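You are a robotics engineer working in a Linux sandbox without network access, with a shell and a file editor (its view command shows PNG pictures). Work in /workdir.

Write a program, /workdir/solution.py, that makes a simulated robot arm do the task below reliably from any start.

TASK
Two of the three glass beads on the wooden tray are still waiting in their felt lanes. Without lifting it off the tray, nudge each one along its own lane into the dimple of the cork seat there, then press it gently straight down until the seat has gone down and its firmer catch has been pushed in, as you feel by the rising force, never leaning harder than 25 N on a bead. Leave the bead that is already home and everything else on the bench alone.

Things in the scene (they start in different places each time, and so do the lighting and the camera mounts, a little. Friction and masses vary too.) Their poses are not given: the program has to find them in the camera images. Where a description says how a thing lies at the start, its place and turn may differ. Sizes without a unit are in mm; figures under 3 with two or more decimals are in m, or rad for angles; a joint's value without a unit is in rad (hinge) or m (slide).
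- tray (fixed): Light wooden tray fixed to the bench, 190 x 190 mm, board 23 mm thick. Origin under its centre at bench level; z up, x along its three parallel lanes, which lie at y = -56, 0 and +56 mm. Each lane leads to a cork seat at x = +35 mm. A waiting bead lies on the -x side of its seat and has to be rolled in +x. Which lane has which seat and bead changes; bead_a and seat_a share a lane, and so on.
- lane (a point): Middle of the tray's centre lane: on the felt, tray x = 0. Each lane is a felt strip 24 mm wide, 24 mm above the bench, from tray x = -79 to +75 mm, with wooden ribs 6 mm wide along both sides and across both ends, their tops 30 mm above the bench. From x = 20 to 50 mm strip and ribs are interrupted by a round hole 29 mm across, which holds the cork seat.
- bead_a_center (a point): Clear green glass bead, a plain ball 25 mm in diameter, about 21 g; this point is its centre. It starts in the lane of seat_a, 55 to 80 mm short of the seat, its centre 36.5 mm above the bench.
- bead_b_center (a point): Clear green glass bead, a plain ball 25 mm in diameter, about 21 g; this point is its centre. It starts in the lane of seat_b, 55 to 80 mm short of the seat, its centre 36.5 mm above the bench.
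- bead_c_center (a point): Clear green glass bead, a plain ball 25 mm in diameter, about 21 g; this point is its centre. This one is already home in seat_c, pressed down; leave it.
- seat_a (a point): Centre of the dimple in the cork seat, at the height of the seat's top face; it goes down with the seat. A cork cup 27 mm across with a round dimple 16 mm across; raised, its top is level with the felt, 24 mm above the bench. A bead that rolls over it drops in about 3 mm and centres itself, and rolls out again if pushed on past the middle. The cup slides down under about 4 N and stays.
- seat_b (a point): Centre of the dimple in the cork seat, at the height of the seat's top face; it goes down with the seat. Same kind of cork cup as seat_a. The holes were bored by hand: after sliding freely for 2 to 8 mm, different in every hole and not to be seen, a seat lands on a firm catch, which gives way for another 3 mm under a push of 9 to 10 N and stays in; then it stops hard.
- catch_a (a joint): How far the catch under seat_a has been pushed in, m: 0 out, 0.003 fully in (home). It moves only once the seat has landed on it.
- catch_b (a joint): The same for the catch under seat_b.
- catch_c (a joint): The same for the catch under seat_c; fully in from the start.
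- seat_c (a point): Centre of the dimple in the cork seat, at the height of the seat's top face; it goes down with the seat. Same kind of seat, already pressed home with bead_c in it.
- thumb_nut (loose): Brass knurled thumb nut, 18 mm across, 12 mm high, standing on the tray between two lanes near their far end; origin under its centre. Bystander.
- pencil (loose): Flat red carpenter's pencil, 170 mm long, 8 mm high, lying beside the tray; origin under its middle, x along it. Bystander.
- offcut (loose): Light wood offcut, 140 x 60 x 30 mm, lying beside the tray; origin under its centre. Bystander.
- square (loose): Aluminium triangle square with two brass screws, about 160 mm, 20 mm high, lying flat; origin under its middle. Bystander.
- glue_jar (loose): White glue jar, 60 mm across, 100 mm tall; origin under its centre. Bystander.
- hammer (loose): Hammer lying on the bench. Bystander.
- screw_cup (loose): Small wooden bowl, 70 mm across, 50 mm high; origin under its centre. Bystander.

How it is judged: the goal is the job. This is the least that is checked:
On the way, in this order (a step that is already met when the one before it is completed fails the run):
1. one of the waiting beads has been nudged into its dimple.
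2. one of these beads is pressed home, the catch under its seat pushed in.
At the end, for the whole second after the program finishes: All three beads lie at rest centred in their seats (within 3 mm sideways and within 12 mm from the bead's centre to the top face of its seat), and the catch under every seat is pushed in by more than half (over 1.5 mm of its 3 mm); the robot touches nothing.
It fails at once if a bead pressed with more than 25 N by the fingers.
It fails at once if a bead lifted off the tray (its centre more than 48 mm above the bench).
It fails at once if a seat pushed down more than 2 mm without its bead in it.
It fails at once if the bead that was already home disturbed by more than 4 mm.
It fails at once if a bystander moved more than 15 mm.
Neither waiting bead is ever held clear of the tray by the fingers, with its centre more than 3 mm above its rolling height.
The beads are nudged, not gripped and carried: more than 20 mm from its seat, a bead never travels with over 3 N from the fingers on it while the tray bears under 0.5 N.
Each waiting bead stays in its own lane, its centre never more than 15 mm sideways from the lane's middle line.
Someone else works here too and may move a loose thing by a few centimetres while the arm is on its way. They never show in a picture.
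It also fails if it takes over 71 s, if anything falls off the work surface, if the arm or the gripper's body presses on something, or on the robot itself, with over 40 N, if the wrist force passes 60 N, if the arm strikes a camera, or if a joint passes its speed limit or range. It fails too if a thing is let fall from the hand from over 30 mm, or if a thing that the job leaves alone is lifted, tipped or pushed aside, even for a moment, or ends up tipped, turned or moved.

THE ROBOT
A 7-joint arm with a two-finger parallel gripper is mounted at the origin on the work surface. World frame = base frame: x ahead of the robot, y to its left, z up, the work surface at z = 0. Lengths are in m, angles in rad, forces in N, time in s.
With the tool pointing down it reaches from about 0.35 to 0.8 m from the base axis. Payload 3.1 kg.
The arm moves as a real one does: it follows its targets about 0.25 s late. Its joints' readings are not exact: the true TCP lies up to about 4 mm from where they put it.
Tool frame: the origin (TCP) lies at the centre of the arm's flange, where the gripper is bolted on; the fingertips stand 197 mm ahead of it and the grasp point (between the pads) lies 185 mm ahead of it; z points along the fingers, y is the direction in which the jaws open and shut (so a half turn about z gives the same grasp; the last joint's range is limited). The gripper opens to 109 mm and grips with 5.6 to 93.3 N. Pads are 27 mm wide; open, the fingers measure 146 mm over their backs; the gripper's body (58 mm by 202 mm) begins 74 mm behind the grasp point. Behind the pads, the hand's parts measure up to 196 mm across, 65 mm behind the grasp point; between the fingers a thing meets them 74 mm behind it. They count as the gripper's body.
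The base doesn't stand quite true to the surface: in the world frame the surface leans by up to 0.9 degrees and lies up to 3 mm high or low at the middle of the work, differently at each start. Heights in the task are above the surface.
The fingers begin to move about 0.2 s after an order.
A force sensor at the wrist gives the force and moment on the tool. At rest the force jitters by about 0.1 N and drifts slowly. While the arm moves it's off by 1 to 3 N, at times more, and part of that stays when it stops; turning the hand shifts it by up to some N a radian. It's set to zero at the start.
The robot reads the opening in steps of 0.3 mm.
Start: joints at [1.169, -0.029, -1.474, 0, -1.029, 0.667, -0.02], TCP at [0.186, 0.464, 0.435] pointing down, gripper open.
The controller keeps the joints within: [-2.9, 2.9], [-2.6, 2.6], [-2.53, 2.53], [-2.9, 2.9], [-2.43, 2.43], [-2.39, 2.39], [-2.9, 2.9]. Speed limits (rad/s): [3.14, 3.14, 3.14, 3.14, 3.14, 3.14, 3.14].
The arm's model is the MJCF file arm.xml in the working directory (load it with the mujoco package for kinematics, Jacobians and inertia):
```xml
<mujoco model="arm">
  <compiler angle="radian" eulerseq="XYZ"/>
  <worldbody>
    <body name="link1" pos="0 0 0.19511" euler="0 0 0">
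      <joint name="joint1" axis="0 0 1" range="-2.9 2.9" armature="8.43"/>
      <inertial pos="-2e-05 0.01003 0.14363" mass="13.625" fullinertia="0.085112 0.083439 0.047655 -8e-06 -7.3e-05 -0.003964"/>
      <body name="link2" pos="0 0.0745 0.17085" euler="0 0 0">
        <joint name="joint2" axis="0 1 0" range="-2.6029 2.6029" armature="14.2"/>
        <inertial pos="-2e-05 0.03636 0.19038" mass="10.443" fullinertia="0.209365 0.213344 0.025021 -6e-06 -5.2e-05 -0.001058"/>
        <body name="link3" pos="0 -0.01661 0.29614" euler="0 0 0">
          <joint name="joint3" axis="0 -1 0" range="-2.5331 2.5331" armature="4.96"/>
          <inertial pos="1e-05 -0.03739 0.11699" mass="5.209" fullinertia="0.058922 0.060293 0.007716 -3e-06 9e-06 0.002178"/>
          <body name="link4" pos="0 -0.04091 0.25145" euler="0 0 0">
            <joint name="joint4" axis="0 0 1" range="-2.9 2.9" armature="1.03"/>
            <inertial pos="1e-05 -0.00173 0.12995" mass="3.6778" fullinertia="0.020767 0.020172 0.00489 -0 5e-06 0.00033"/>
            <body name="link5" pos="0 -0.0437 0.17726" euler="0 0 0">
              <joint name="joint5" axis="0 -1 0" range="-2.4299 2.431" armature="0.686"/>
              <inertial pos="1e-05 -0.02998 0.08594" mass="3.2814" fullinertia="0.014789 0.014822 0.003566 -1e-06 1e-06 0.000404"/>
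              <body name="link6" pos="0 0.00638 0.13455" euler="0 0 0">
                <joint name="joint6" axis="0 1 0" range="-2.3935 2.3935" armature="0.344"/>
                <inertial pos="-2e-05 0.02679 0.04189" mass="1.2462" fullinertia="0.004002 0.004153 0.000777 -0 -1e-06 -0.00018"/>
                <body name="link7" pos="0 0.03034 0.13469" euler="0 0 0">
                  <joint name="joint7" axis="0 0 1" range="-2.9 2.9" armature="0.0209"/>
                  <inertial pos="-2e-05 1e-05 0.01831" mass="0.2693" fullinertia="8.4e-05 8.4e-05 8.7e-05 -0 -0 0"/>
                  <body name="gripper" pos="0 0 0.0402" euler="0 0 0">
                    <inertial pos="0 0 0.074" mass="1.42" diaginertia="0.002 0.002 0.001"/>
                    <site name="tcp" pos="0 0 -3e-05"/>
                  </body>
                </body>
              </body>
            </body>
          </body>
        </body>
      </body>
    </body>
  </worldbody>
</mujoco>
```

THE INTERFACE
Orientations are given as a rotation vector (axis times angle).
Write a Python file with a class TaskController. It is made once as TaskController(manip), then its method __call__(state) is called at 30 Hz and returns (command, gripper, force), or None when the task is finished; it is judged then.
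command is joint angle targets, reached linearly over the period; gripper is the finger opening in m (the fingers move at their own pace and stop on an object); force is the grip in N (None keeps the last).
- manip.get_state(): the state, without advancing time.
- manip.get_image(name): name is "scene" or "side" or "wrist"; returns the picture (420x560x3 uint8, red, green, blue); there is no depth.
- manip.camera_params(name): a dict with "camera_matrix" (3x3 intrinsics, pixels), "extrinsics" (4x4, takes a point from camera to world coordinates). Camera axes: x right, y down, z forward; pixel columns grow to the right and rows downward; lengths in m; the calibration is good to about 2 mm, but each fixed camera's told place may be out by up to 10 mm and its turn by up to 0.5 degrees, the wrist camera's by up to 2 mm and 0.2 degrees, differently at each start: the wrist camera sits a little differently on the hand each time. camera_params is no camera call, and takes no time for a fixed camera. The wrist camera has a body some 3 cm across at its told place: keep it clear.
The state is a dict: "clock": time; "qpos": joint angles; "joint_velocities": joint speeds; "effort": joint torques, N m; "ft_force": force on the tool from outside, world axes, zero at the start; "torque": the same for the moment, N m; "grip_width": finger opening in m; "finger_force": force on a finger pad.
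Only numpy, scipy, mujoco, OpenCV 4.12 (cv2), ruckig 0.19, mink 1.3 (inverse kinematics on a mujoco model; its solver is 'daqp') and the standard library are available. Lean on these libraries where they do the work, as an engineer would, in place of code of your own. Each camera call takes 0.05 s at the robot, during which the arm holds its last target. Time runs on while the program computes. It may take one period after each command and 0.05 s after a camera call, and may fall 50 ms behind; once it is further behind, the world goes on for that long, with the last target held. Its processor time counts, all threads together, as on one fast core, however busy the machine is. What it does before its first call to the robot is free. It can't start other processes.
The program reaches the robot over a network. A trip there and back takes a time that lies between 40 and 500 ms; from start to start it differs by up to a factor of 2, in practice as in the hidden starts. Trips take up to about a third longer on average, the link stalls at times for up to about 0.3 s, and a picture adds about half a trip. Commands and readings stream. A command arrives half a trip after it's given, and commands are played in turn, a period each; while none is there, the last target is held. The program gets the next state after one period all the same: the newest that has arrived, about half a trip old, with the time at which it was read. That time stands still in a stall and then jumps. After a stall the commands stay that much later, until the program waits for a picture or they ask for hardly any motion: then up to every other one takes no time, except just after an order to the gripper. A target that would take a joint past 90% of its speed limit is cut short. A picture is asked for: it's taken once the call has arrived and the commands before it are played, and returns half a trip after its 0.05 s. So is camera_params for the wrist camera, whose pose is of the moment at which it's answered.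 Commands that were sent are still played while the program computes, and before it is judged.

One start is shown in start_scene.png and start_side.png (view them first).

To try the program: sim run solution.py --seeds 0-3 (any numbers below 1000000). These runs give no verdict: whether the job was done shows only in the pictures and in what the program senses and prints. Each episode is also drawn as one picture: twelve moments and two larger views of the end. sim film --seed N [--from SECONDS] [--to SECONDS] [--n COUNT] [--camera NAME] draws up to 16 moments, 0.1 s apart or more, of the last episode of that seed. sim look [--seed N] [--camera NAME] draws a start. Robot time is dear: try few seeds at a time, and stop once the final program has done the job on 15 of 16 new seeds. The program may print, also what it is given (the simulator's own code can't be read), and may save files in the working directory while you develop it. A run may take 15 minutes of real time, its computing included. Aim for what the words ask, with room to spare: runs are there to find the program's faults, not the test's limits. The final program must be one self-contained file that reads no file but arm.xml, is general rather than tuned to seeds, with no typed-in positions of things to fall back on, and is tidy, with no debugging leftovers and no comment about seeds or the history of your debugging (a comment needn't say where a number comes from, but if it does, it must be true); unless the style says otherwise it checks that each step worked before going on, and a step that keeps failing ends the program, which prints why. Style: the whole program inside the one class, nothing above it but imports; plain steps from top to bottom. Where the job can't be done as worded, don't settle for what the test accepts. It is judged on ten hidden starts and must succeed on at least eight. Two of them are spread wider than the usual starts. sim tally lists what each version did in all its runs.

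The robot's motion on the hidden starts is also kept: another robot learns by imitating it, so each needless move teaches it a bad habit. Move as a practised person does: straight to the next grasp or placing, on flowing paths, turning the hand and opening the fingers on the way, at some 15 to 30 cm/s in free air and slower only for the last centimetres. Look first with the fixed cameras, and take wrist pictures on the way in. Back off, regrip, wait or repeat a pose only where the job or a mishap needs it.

View /workdir/start_scene.png

View /workdir/start_side.png

```bash
cd /workdir; ls -la; sim --help; sim run --help; sim look --help; sim film --help; nproc; python -V
```

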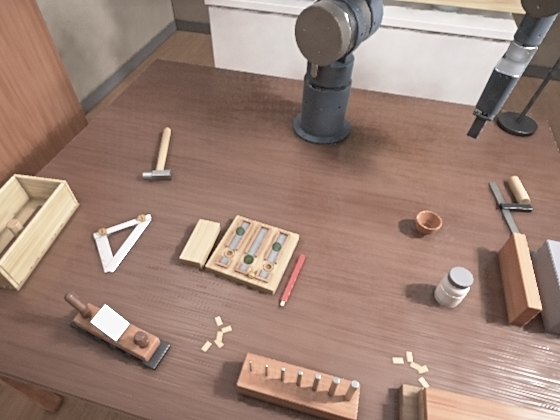

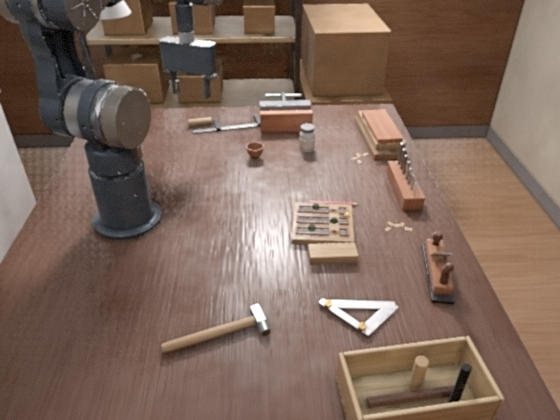

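```text
total 644
drwxr-xr-x  3 agent agent   4096 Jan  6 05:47 .
drwxr-xr-x 23 root  root    4096 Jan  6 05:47 ..
-rw-r--r--  1 agent agent   2430 Jan  1  1970 arm.xml
drwxr-xr-x  2 agent agent   4096 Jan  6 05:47 pics
-rw-r--r--  1 agent agent 327606 Jan  1  1970 start_scene.png
-rw-r--r--  1 agent agent 313323 Jan  1  1970 start_side.png
usage: sim [-h] {run,look,film,tally} ...

positional arguments:
  {run,look,film,tally}

options:
  -h, --help            show this help message and exit
usage: sim run [-h] [--seeds SEEDS] [--film] program

positional arguments:
  program

options:
  -h, --help     show this help message and exit
  --seeds SEEDS
  --film
usage: sim look [-h] [--seed SEED] [--camera CAMERA]

options:
  -h, --help       show this help message and exit
  --seed SEED
  --camera CAMERA
usage: sim film [-h] [--seed SEED] [--from START] [--to STOP] [--n N]
                [--camera CAMERA]

options:
  -h, --help       show this help message and exit
  --seed SEED
  --from START
  --to STOP
  --n N
  --camera CAMERA
4
Python 3.13.15
```

```bash
cd /workdir; for s in 1 2 3; do sim look --seed $s; done; sim look --seed 1 --camera wrist; ls pics; python -c "import matplotlib, PIL"
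```

```text
picture: /workdir/pics/look_1.png
picture: /workdir/pics/look_2.png
picture: /workdir/pics/look_3.png
picture: /workdir/pics/look_4.png
look_1.png
look_2.png
look_3.png
look_4.png
Traceback (most recent call last):
  File "<string>", line 1, in <module>
    import matplotlib, PIL
ModuleNotFoundError: No module named 'matplotlib'
```

View /workdir/pics/look_1.png

View /workdir/pics/look_2.png

View /workdir/pics/look_3.png

View /workdir/pics/look_4.png

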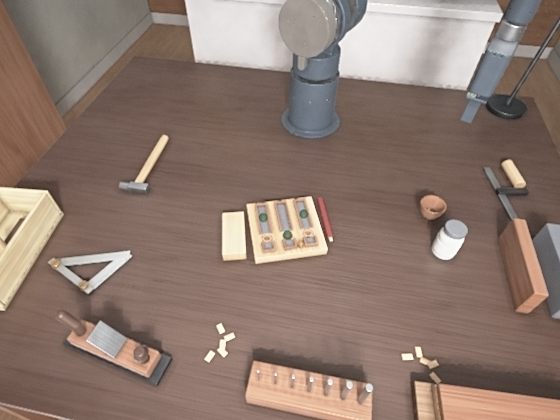

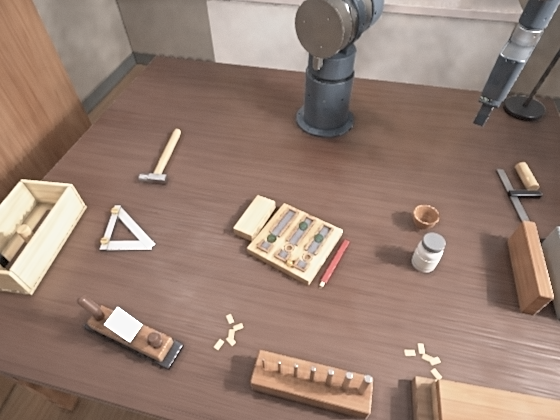

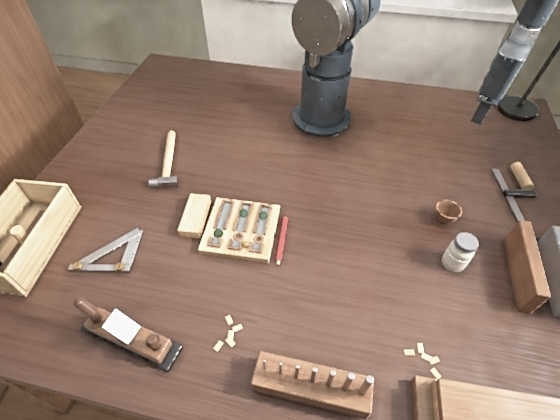

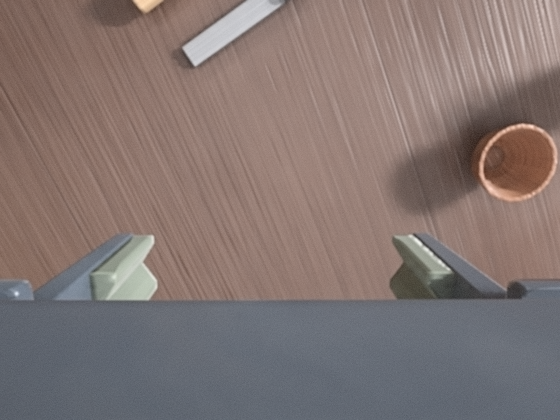

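```bash
cd /workdir; mkdir -p dev data; cat > dev/probe0.py <<'E'
import numpy as np, pickle, time, mujoco
class TaskController:
    def __init__(s, m):
        s.m=m; s.g=s.run()
    def __call__(s, st):
        s.st=st
        return next(s.g,None)
    def run(s):
        m=s.m; d={}
        print(s.st)
        for n in ['scene','side','wrist']:
            d[n]=(m.get_image(n), m.camera_params(n)); print(n,d[n][1], m.get_state()['clock'])
        q=np.array(s.st['qpos']); d['q']=q
        for i in range(60):
            yield q,0.0,20
            if i%4==0: print(round(s.st['clock'],3), s.st['grip_width'], s.st['ft_force'], s.st['finger_force'])
        d['closed']=(m.get_image('wrist'), m.camera_params('wrist'))
        pickle.dump(d,open('/workdir/data/p0_%d.pkl'%int(time.time()*10%100000),'wb'))
E
sim run dev/probe0.py --seeds 1; ls data
```

```text
seed 1: ran (3.93 s)
  peaks (forces smoothed over 0.04 s; joint_speed as a share of its limit): {'wrist_N': 0.75, 'joint_speed': 0.01}
  printed:
    {'clock': 0.0, 'qpos': array([ 1.16910669e+00, -2.20304043e-02, -1.48633211e+00,  1.47260285e-03,
           -1.03170004e+00,  6.67164144e-01, -2.00001120e-02]), 'joint_velocities': array([-0.00234882, -0.00573225,  0.01039985,  0.00195948,  0.00493512,
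            0.00083516,  0.00133215]), 'effort': array([-6.44630192e-01, -4.84419103e+01,  4.94306103e+01, -2.79797578e+00,
            3.73780824e+00, -5.22898895e-02,  2.46275128e-02]), 'ft_force': array([0., 0., 0.]), 'torque': array([ 0.00341504, -0.00781346,  0.00231169]), 'finger_force': 0.0, 'grip_width': 0.109309}
    scene {'camera_matrix': array([[372.31249044,   0.        , 275.14501761],
           [  0.        , 372.31249044, 212.97277418],
           [  0.        ,   0.        ,   1.        ]]), 'extrinsics': array([[-0.19389919,  0.7375659 , -0.64683819,  1.17025227],
           [ 0.98097044,  0.15249672, -0.12017379,  0.09117909],
           [ 0.01000461, -0.65783074, -0.75309934,  0.80463814],
           [ 0.        ,  0.        ,  0.        ,  1.        ]])} 0.1
    side {'camera_matrix': array([[492.38688549,   0.        , 285.64693724],
           [  0.        , 492.38688549, 213.6788361 ],
           [  0.        ,   0.        ,   1.        ]]), 'extrinsics': array([[ 0.99473167, -0.08590675,  0.05593687,  0.43637023],
           [-0.09567955, -0.58214175,  0.80743817, -1.29096489],
           [-0.0368012 , -0.80853634, -0.58729436,  0.95515114],
           [ 0.        ,  0.        ,  0.        ,  1.        ]])} 0.225
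    wrist {'camera_matrix': array([[402.17910815,   0.        , 277.40149612],
           [  0.        , 402.17910815, 205.52363816],
           [  0.        ,   0.        ,   1.        ]]), 'extrinsics': array([[ 0.92835791, -0.35937152, -0.0948878 ,  0.20907445],
           [-0.3716757 , -0.89960024, -0.22929584,  0.52288829],
           [-0.00295869,  0.2481361 , -0.96872066,  0.40354066],
           [ 0.        ,  0.        ,  0.        ,  1.        ]])} 0.4167
    0.45 0.109309 [-0.08278217  0.2595764  -0.03508884] 0.0
    0.583 0.109309 [ 0.00774592  0.31678634 -0.06967479] 0.0
    0.717 0.10509399999999999 [-0.1460487  -0.17489574 -1.00178943] 0.0
    0.858 0.079242 [-0.22487638  0.13986825 -0.0799757 ] 0.0
    0.983 0.054233 [-0.30246991  0.11319417 -0.51054959] 0.0
    1.117 0.027257 [-0.14724988  0.00517789 -0.34622915] 0.0
    1.25 0.003653 [-0.02221314  0.04052796 -0.20647037] 0.0
    1.383 0.000562 [ 0.00255772  0.07050148 -0.00496141] 0.0
    1.517 0.000562 [-0.17600201 -0.07603946 -0.0489334 ] 0.0
    1.65 0.000562 [-0.07995733  0.04082396 -0.09203415] 0.0
    1.775 0.000562 [-0.07758323 -0.00195913 -0.10416505] 0.0
    1.917 0.000562 [-0.16111564 -0.05196907 -0.2144519 ] 0.0
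    2.05 0.000562 [-0.04212164  0.02282696 -0.04121023] 0.0
    2.183 0.000562 [-0.1184111  -0.00340521 -0.18424502] 0.0
    2.317 0.000562 [-0.02977684  0.01780797 -0.05638207] 0.0
seed 1 drawn, picture: /workdir/pics/film_1_1.png
1 run
p0_45080.pkl
```

```bash
cd /workdir; cat > dev/a.py <<'E'
import pickle,glob,cv2,numpy as np,mujoco
np.set_printoptions(precision=4,suppress=True)
d=pickle.load(open(glob.glob('data/p0*')[0],'rb'))
m=mujoco.MjModel.from_xml_path('arm.xml');D=mujoco.MjData(m);D.qpos[:]=d['q'];mujoco.mj_kinematics(m,D)
T=np.eye(4);T[:3,:3]=D.site_xmat[0].reshape(3,3);T[:3,3]=D.site_xpos[0];print(T)
for k in('wrist','closed'):print(np.linalg.inv(T)@d[k][1]['extrinsics'])
a=cv2.resize(d['closed'][0],None,fx=2,fy=2,interpolation=cv2.INTER_CUBIC)
b=cv2.resize(d['scene'][0][170:290,210:350],None,fx=7,fy=7,interpolation=cv2.INTER_CUBIC)
cv2.imwrite('pics/t.png',np.hstack([a,b])[...,::-1])
E
python dev/a.py
```

View /workdir/pics/t.png

View /workdir/pics/film_1_1.png

```text
[[-0.3722 -0.9281 -0.0098  0.1847]
 [-0.9279  0.3723 -0.0193  0.4615]
 [ 0.0215  0.0019 -0.9998  0.4253]
 [ 0.      0.      0.      1.    ]]
[[-0.0007  0.9738  0.2272 -0.0665]
 [-1.     -0.001   0.0009  0.0002]
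 [ 0.001  -0.2272  0.9738  0.0203]
 [ 0.      0.      0.      1.    ]]
[[-0.0007  0.9739  0.2271 -0.0665]
 [-1.     -0.001   0.0009  0.0002]
 [ 0.0011 -0.2271  0.9739  0.0203]
 [ 0.      0.      0.      1.    ]]
```

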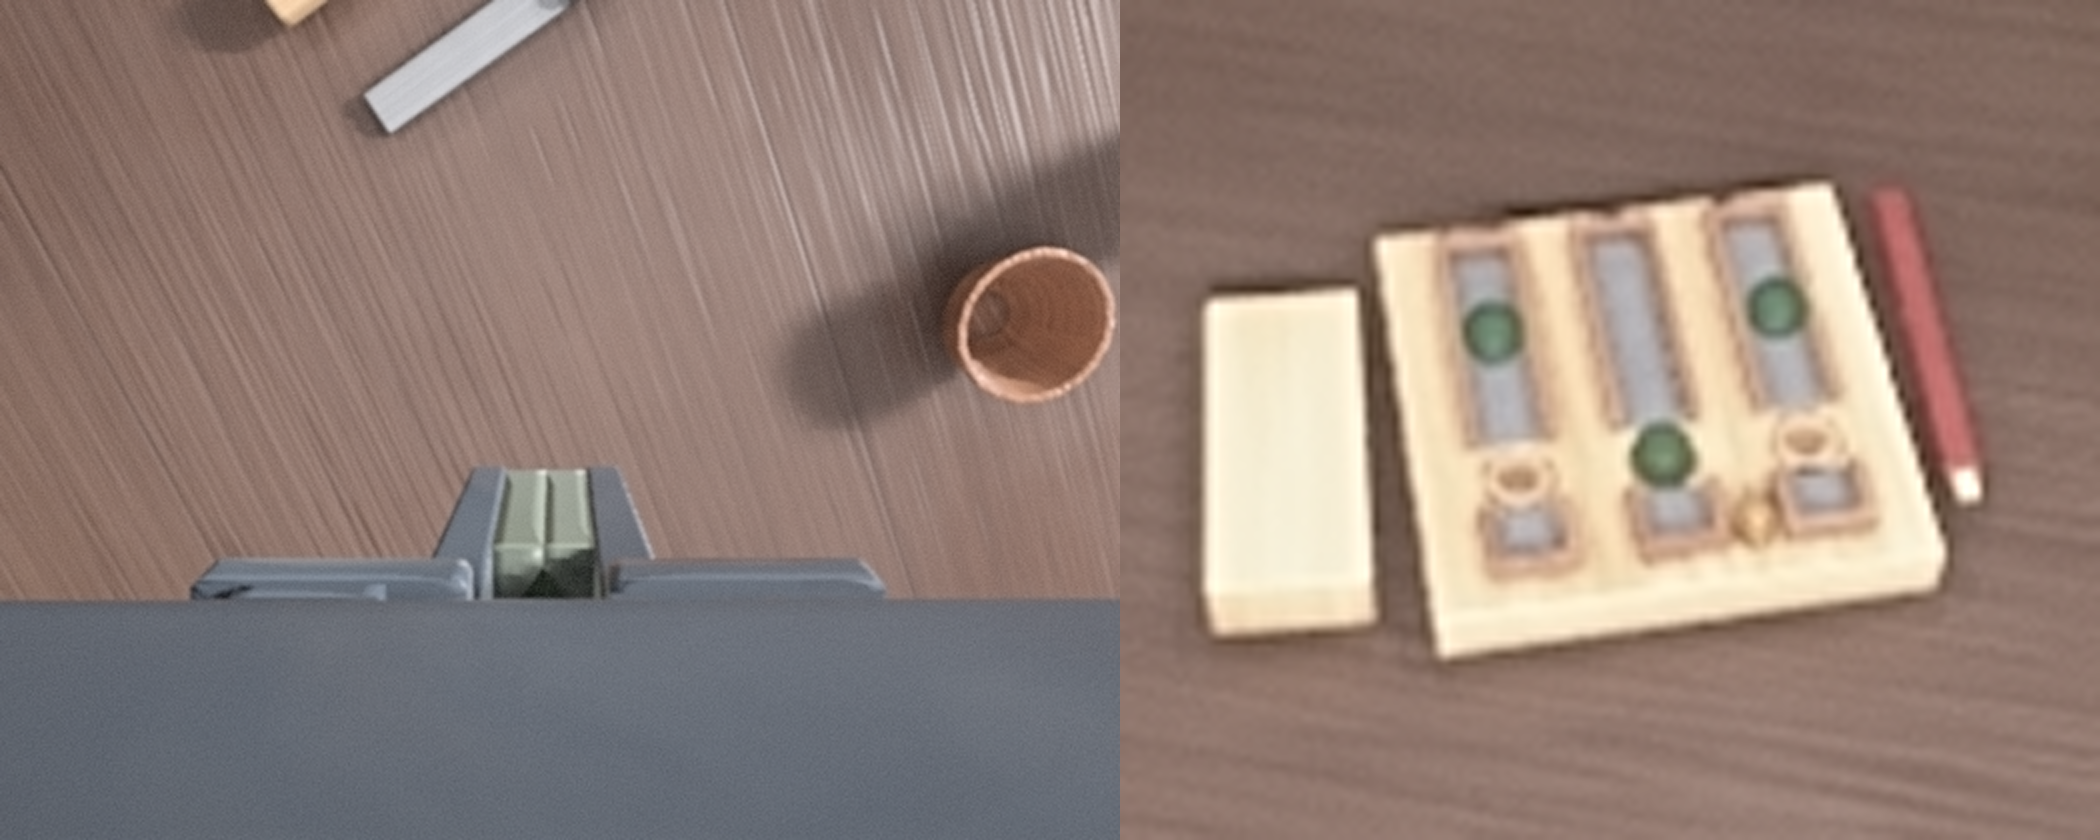

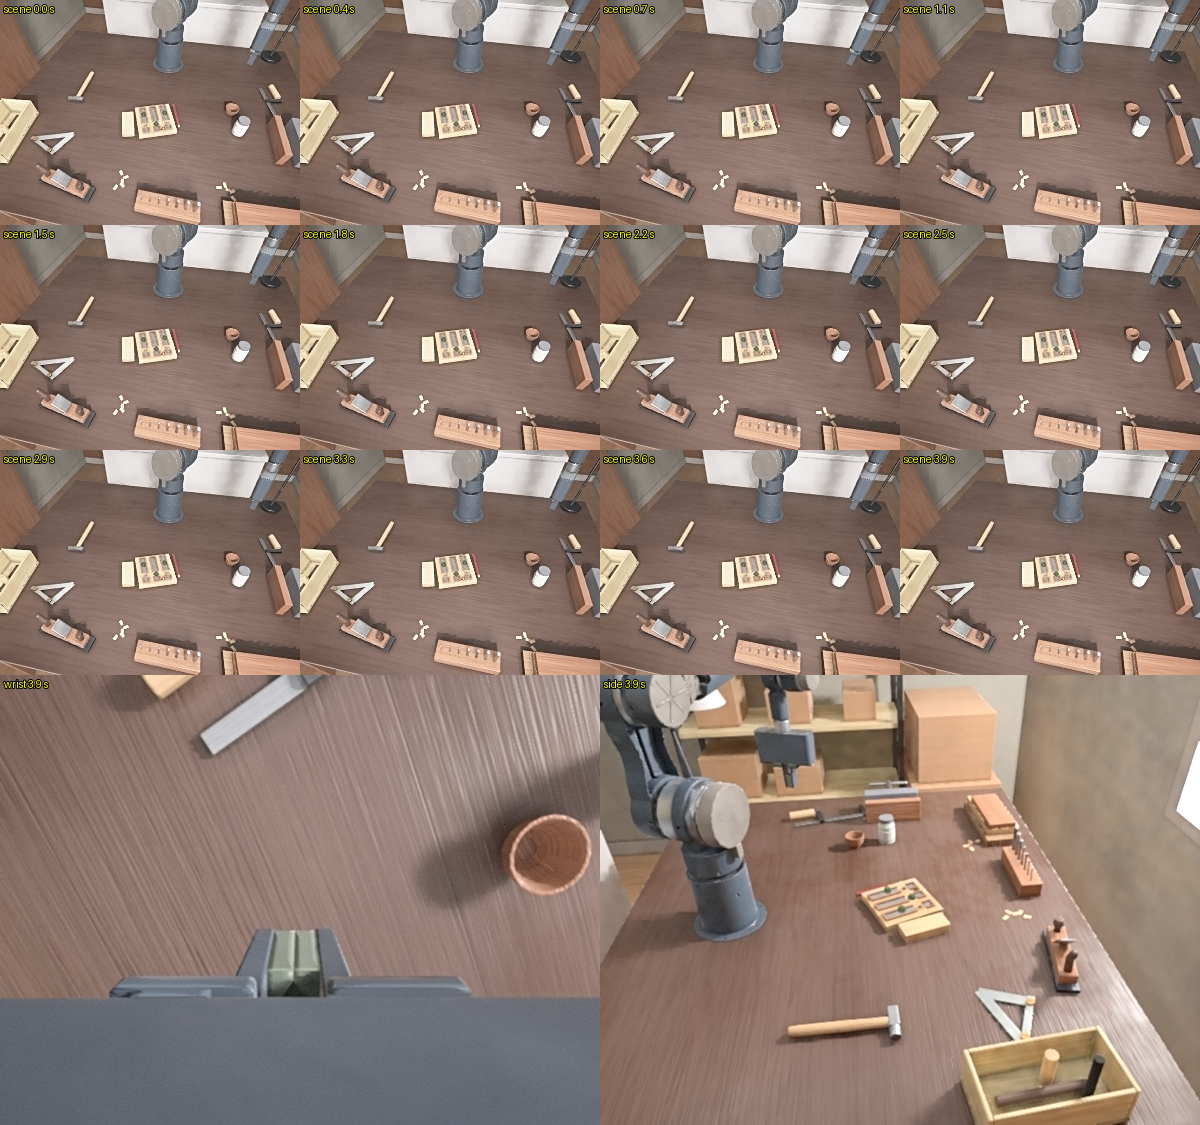

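```bash
cd /workdir; cat > dev/probe1.py <<'E'
import numpy as np, pickle, time, mujoco, mink, cv2
from scipy.spatial.transform import Rotation as Rot
class TaskController:
    def __init__(s, m):
        s.m=m; s.g=s.run(); s.log=[]; s.pics=[]
        s.model=mujoco.MjModel.from_xml_path('arm.xml'); s.cfg=mink.Configuration(s.model)
        s.task=mink.FrameTask('tcp','site',1.0,1.0); s.post=mink.PostureTask(s.model,cost=[0,1e-2,1e-2,3e-2,1e-2,1e-2,0])
    def __call__(s, st):
        s.st=st
        r=next(s.g,None)
        if r is not None: s.log.append((st,r[0].copy()))
        return r
    def R(s,yaw):
        c,n=np.cos(yaw),np.sin(yaw); return np.array([[-c,-n,0],[-n,c,0],[0,0,-1.]])
    def ik(s,p,yaw):
        R=s.R(yaw); s.task.set_target(mink.SE3.from_rotation_and_translation(mink.SO3.from_matrix(R),p-R[:,2]*0.197))
        for i in range(2):
            s.cfg.integrate_inplace(mink.solve_ik(s.cfg,[s.task,s.post],1.0,'daqp',1e-6),1.0)
        return s.cfg.q.copy()
    def go(s,p,T,hold=25):
        p=np.array(p);n=int(T*30)
        for i in range(1,n+1):
            u=i/n;u=u**3*(10-15*u+6*u*u);x=s.p+(p-s.p)*u
            yield s.ik(x[:3],x[3]),0.0,40
        s.p=p
        for i in range(hold): yield s.ik(x[:3],x[3]),0.0,40
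    def pic(s,n):
        s.pics.append((n,s.m.get_image(n),s.m.camera_params(n),s.m.get_state(),len(s.log)))
        return s.pics[-1]
    def run(s):
        _,im,cp,_,_=s.pic('scene'); s.pic('side'); s.pic('wrist')
        f=im.astype(int); mask=(f[...,1]-np.maximum(f[...,0],f[...,2])>12).astype(np.uint8)
        n,l,stt,c=cv2.connectedComponentsWithStats(mask); idx=1+np.argsort(-stt[1:,4])[:3]
        E=cp['extrinsics'];P=[]
        for i in idx:
            r=E[:3,:3]@np.linalg.inv(cp['camera_matrix'])@[*c[i],1];P.append(E[:3,3]+r*(0.035-E[2,3])/r[2])
        print(P,stt[idx]); ctr=np.mean(P,0)
        q=np.array(s.st['qpos']); s.cfg.update(q); s.post.set_target(q)
        T=s.cfg.get_transform_frame_to_world('tcp','site').as_matrix()
        s.p=np.r_[T[:3,3]+T[:3,2]*0.197,np.arctan2(-T[1,0],-T[0,0])]
        yield from s.go([ctr[0]-0.06,ctr[1],0.15,0],2.5); s.pic('wrist')
        yield from s.go([ctr[0]-0.06,ctr[1],0.09,0],0.8); s.pic('wrist')
        yield from s.go([ctr[0]-0.06,ctr[1]+0.05,0.065,0.2],0.8); s.pic('wrist')
        yield from s.go([ctr[0],ctr[1]+0.05,0.065,0.2],2); s.pic('wrist');s.pic('side');s.pic('scene')
        pickle.dump((s.log,s.pics),open('/workdir/data/p1_%d.pkl'%int(time.time()*10%1000000),'wb'))
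E
sim run dev/probe1.py --seeds 2-3; ls data
cat > dev/a.py <<'E'
import pickle,glob,cv2,numpy as np,mujoco
np.set_printoptions(precision=4,suppress=True,linewidth=200)
m=mujoco.MjModel.from_xml_path('arm.xml');D=mujoco.MjData(m)
def fk(q):
    D.qpos[:]=q;mujoco.mj_kinematics(m,D)
    T=np.eye(4);T[:3,:3]=D.site_xmat[0].reshape(3,3);T[:3,3]=D.site_xpos[0];return T
def tip(q): return (fk(q)@[0,0,.197,1])[:3]*1000
rows=[]
for k,f in enumerate(sorted(glob.glob('data/p1*'))):
    log,pics=pickle.load(open(f,'rb'))
    for p in pics:
        if p[0]=='wrist': X=np.linalg.inv(fk(p[3]['qpos']))@p[2]['extrinsics'];print(p[3]['clock'],X[:3,3]*1000,X[:3,2])
    if k==0:
      for st,q in log[::5]: print('%.2f'%st['clock'],tip(q).round(1),(tip(st['qpos'])-tip(q)).round(2),st['ft_force'].round(1),((st['qpos']-q)*1000).round(1))
    rows.append(np.hstack([p[1] for p in pics[3:7]]))
cv2.imwrite('pics/t.png',np.vstack(rows)[...,::-1])
E
python dev/a.py
```

View /workdir/pics/t.png

```text
seed 2: ran (12.6 s)
  peaks (forces smoothed over 0.04 s; joint_speed as a share of its limit): {'wrist_N': 1.56, 'joint_speed': 0.28}
  printed:
    [array([0.57457816, 0.08202367, 0.035     ]), array([0.5435774 , 0.03450339, 0.035     ])] [[317 236   4   4  14]
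     [302 224   4   4  13]]
seed 3: ran (12.19 s)
  peaks (forces smoothed over 0.04 s; joint_speed as a share of its limit): {'wrist_N': 1.24, 'joint_speed': 0.41}
  printed:
    [array([ 0.53508954, -0.08564545,  0.035     ]), array([ 0.54006143, -0.14111521,  0.035     ]), array([ 0.62005338, -0.18883637,  0.035     ])] [[261 212   5   6  23]
     [242 210   4   6  22]
     [217 230   4   4  11]]
seed 2 drawn, picture: /workdir/pics/film_3_2.png
seed 3 drawn, picture: /workdir/pics/film_3_3.png
2 run
p0_45080.pkl
p1_146427.pkl
p1_146439.pkl
0.4167 [-66.5687   0.1953  20.2624] [0.2271 0.0008 0.9739]
3.9333 [-66.5776   0.1962  20.2366] [0.227  0.0008 0.9739]
5.75 [-66.5776   0.1946  20.2358] [0.227  0.0008 0.9739]
7.5917 [-66.5777   0.1952  20.2355] [0.227  0.0008 0.9739]
10.6167 [-66.577    0.1958  20.2362] [0.227  0.0008 0.9739]
0.00 [183.  457.7 228.3] [-0.01 -0.   -0.01] [0. 0. 0.] [-1.2 26.3 25.3  1.3  2.  22.3 -1.1]
0.57 [184.5 455.  228. ] [-1.47  2.62 -0.02] [-0.5 -0.3  0.6] [ 3.6 31.6 30.   1.3  4.6 24.1 -1.6]
0.74 [191.1 442.8 226.4] [-8.92 12.92 -0.35] [-0.1 -0.8 -1. ] [26.2 40.7 36.5  1.3 13.4 21.8 -2.8]
0.91 [205.2 416.8 222.9] [-20.6   36.23   4.17] [-0.3  0.9 -0.7] [70.8 75.3 74.5  0.8 32.  33.9 -2.8]
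1.07 [227.4 375.7 217.6] [-34.91  63.67   7.99] [-0.7  0.8 -1.2] [132.7 120.3 118.    0.5  52.6  51.3   4.9]
1.24 [257.2 320.7 210.3] [-49.39  92.17  12.33] [-0.4  1.1  0.6] [212.  150.9 146.7   0.4  67.9  63.4  28.7]
1.41 [292.9 254.7 201.7] [-62.08 117.67  16.3 ] [ 0.   0.3 -1.2] [302.7 146.8 145.6   0.4  67.6  64.9  68.6]
1.57 [332.2 182.  192.2] [-72.34 139.6   19.8 ] [-0.8 -0.8 -0.1] [391.8  98.  112.9   0.3  43.7  55.5 114.4]
1.74 [372.3 107.8 182.4] [-74.2  146.84  21.15] [ 1.1 -1.5  0.6] [425.1   0.1  44.1   0.2  -7.2  31.9 134.9]
1.92 [410.3  37.2 173.1] [-70.99 143.11  20.74] [ 1.  -1.2 -2. ] [ 396.4 -103.1  -33.3   -0.1  -60.6    3.8  115.9]
2.08 [443.8 -24.9 165. ] [-67.81 136.3   19.99] [-1.  -0.1 -0. ] [ 341.6 -179.8  -99.3   -0.4  -95.1  -19.7   76.6]
2.24 [470.7 -74.7 158.4] [-58.04 116.8   16.88] [ 1.1 -1.1  0.2] [ 256.5 -204.9 -136.7   -0.5 -101.1  -37.6   31.6]
2.40 [ 489.6 -109.8  153.8] [-47.28  93.03  13.4 ] [ 0.2 -1.9  1.2] [ 180.6 -189.5 -141.    -0.5  -88.8  -42.7    2.2]
2.58 [ 500.5 -130.   151.2] [-31.88  60.36   8.4 ] [ 0.1 -1.7 -1.5] [ 105.4 -134.9 -108.8   -0.5  -61.3  -35.7  -10.1]
2.74 [ 504.6 -137.7  150.1] [-18.43  32.29   3.92] [ 0.8 -1.2 -0.5] [ 52.4 -76.9 -65.9  -0.5 -35.1 -23.2  -9.7]
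2.91 [ 505.1 -138.5  150. ] [-8.36 12.09  0.84] [-0.2 -1.5 -1.7] [ 18.5 -31.  -28.4  -0.5 -14.9 -10.5  -4.5]
3.08 [ 505.1 -138.5  150. ] [-2.44  3.52  0.35] [-0.4 -1.  -0.9] [ 5.5 -9.3 -8.4 -0.3 -4.5 -3.2 -1.3]
3.25 [ 505.1 -138.5  150. ] [-0.68  1.39  0.42] [ 0.1 -1.  -0.7] [ 2.4 -3.5 -2.6 -0.3 -1.5 -0.9 -0.4]
3.42 [ 505.1 -138.5  150. ] [-0.2   0.59  0.3 ] [-0.3 -0.8 -0.7] [ 1.2 -1.6 -1.  -0.3 -0.6 -0.2 -0.1]
3.58 [ 505.1 -138.5  150. ] [-0.1   0.2   0.13] [-0.3 -0.8 -0.6] [ 0.5 -0.6 -0.4 -0.3 -0.2 -0.1 -0. ]
3.74 [ 505.1 -138.5  150. ] [-0.07 -0.    0.09] [-0.2 -0.7 -0.6] [ 0.2 -0.3 -0.1 -0.3 -0.1  0.  -0. ]
4.09 [ 505.1 -138.5  143.8] [-0.04 -0.11  6.21] [-0.3 -0.6 -0.6] [ 0.  -4.5  8.4 -0.3 -4.6  8.3 -0. ]
4.27 [ 505.1 -138.5  124.7] [ 0.32 -0.23 25.03] [-0.  -0.6 -0.2] [  0.  -19.   32.9  -0.3 -18.1  33.3  -0. ]
4.42 [ 505.1 -138.5  102.7] [ 1.18 -0.5  39.27] [ 0.1 -0.6  0.4] [  0.  -33.4  48.1  -0.3 -29.7  49.2   0. ]
4.60 [ 505.1 -138.5   91. ] [-0.16  0.02 30.47] [-0.  -0.4 -0.2] [ -0.  -28.5  35.2  -0.1 -25.5  39.1  -0. ]
4.77 [ 505.1 -138.5   90.1] [-1.03  0.35 12.3 ] [-0.7 -0.7 -1.5] [ -0.  -11.8  14.2   0.1 -11.7  17.4   0. ]
4.93 [ 505.1 -138.5   90.1] [-0.59  0.22  3.24] [-0.1 -0.8 -1.4] [-0.  -2.9  4.   0.1 -3.5  5.3 -0. ]
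5.10 [ 505.1 -138.5   90.1] [ 0.55 -0.13  1.59] [ 0.2 -1.  -0.6] [ 0.  -1.4  1.8  0.1 -0.7  1.4  0. ]
5.26 [ 505.1 -138.5   90.1] [ 0.38 -0.08  0.77] [ 0.1 -0.8 -0.7] [ 0.  -0.8  0.8  0.1 -0.2  0.4 -0. ]
5.43 [ 505.1 -138.5   90.1] [ 0.19 -0.03  0.3 ] [ 0.  -0.7 -0.6] [ 0.  -0.3  0.3  0.  -0.   0.1  0. ]
5.78 [ 505.1 -138.3   89.9] [ 0.04 -0.24  0.17] [ 0.2 -0.8 -0.6] [-0.5  0.   0.4  0.  -0.   0.2  0.6]
5.95 [ 505.1 -130.9   86.3] [ 0.02 -7.59  3.82] [ 0.3 -0.8 -0.6] [-14.    1.6   9.8   0.   -1.3   6.8  16.4]
6.12 [ 505.1 -113.5   77.6] [ -0.03 -24.38  11.57] [ 0.2 -1.8 -0.1] [-45.    3.8  28.7  -0.2  -4.4  19.9  49.5]
6.28 [505.1 -96.1  68.9] [ -0.44 -32.11  14.82] [-0.1 -1.  -0.3] [-60.4   3.6  35.8  -0.1  -7.3  26.1  66.1]
6.45 [505.1 -88.8  65.2] [ -0.27 -22.79  10.92] [ 0.2 -1.  -0.8] [-43.5   0.8  24.5   0.1  -6.1  18.9  48.9]
6.62 [505.1 -88.5  65.1] [-0.21 -8.58  4.3 ] [ 0.3  0.1 -0.3] [-16.7   0.    9.4   0.2  -2.7   7.8  20.5]
6.78 [505.1 -88.5  65.1] [-0.01 -2.22  1.24] [ 0.2 -0.5 -0.8] [-4.4 -0.   2.7  0.1 -0.8  2.3  6. ]
6.94 [505.1 -88.5  65.1] [ 0.21 -0.95  0.53] [-0.3 -0.8 -0.8] [-1.8 -0.   1.1  0.  -0.1  0.6  1.6]
7.12 [505.1 -88.5  65.1] [ 0.12 -0.49  0.22] [-0.1 -0.9 -0.7] [-0.9 -0.1  0.4  0.  -0.   0.1  0.3]
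7.28 [505.1 -88.5  65.1] [ 0.07 -0.22  0.11] [-0.  -1.1 -0.6] [-0.4 -0.1  0.2  0.   0.   0.   0.1]
7.67 [505.2 -88.5  65.1] [-0.03 -0.01  0.04] [-0.2 -1.  -0.7] [-0.1 -0.3 -0.2  0.  -0.1 -0.1 -0. ]
7.83 [506.2 -88.5  65.1] [-1.12  0.    0.04] [-0.1 -1.  -0.7] [-0.4 -3.4 -3.4  0.  -1.1 -1.3 -0.4]
8.00 [509.4 -88.5  65.1] [-4.16  0.03  0.04] [-0.3 -1.  -0.6] [ -1.5 -12.3 -12.8   0.   -4.   -4.7  -1.6]
8.17 [514.9 -88.5  65.1] [-7.85 -0.05  0.14] [-0.2 -1.  -1. ] [ -3.  -24.7 -25.6   0.   -7.9 -10.7  -3.6]
8.33 [522.4 -88.5  65.1] [-12.25  -0.03   0.04] [-0.1 -1.  -0.7] [ -4.5 -35.8 -37.7   0.  -12.  -14.7  -4.7]
8.50 [531.3 -88.5  65.1] [-15.76  -0.01  -0.09] [-0.3 -0.8 -0.6] [ -5.5 -44.8 -48.1   0.  -15.2 -18.6  -5.7]
8.67 [540.6 -88.5  65.1] [-17.73   0.01  -0.14] [-0.3 -0.6 -0.5] [ -6.  -49.8 -54.2   0.  -16.9 -21.1  -6.1]
8.83 [549.3 -88.5  65.1] [-17.83   0.01  -0.2 ] [-0.5 -0.4 -0.5] [ -5.8 -49.7 -54.9   0.  -16.9 -21.7  -5.9]
9.01 [556.5 -88.5  65.1] [-15.58   0.02  -0.24] [ 0.4 -1.  -0.9] [ -4.9 -43.2 -48.4   0.  -14.7 -19.4  -5. ]
9.17 [561.5 -88.5  65.1] [-12.65   0.02  -0.25] [ 0.1 -0.7 -0.4] [ -3.9 -34.9 -39.5   0.  -11.9 -16.1  -4. ]
9.33 [564.2 -88.5  65.1] [-8.39  0.03 -0.23] [-0.4 -1.  -0.8] [ -2.5 -22.9 -26.3   0.   -7.9 -10.8  -2.6]
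9.50 [565.  -88.5  65.1] [-4.26  0.03 -0.18] [ 0.2 -1.1 -0.2] [ -1.3 -11.4 -13.3   0.   -4.   -5.5  -1.3]
9.67 [565.  -88.5  65.1] [-1.55  0.03 -0.1 ] [ 0.  -0.8 -0.5] [-0.4 -4.  -4.7  0.  -1.4 -1.9 -0.5]
9.83 [565.  -88.5  65.1] [-0.5   0.02 -0.  ] [-0.1 -0.8 -0.6] [-0.1 -1.3 -1.4  0.  -0.5 -0.5 -0.1]
9.99 [565.  -88.5  65.1] [-0.17  0.01  0.06] [-0.2 -0.7 -0.7] [-0.1 -0.5 -0.5  0.  -0.2 -0.1 -0. ]
10.17 [565.  -88.5  65.1] [-0.06  0.01  0.04] [-0.1 -0.7 -0.6] [-0.  -0.2 -0.2  0.  -0.1 -0.  -0. ]
10.34 [565.  -88.5  65.1] [-0.03  0.01  0.01] [-0.2 -0.7 -0.6] [-0.  -0.1 -0.1  0.  -0.   0.  -0. ]
0.575 [-66.5665   0.1942  20.2577] [0.2271 0.0008 0.9739]
4.1417 [-66.5752   0.1961  20.2323] [0.227  0.0008 0.9739]
6.025 [-66.5757   0.1957  20.2324] [0.227  0.0008 0.9739]
7.8917 [-66.5752   0.1966  20.2316] [0.227  0.0008 0.9739]
10.9667 [-66.5758   0.1964  20.2321] [0.227  0.0008 0.9739]
```

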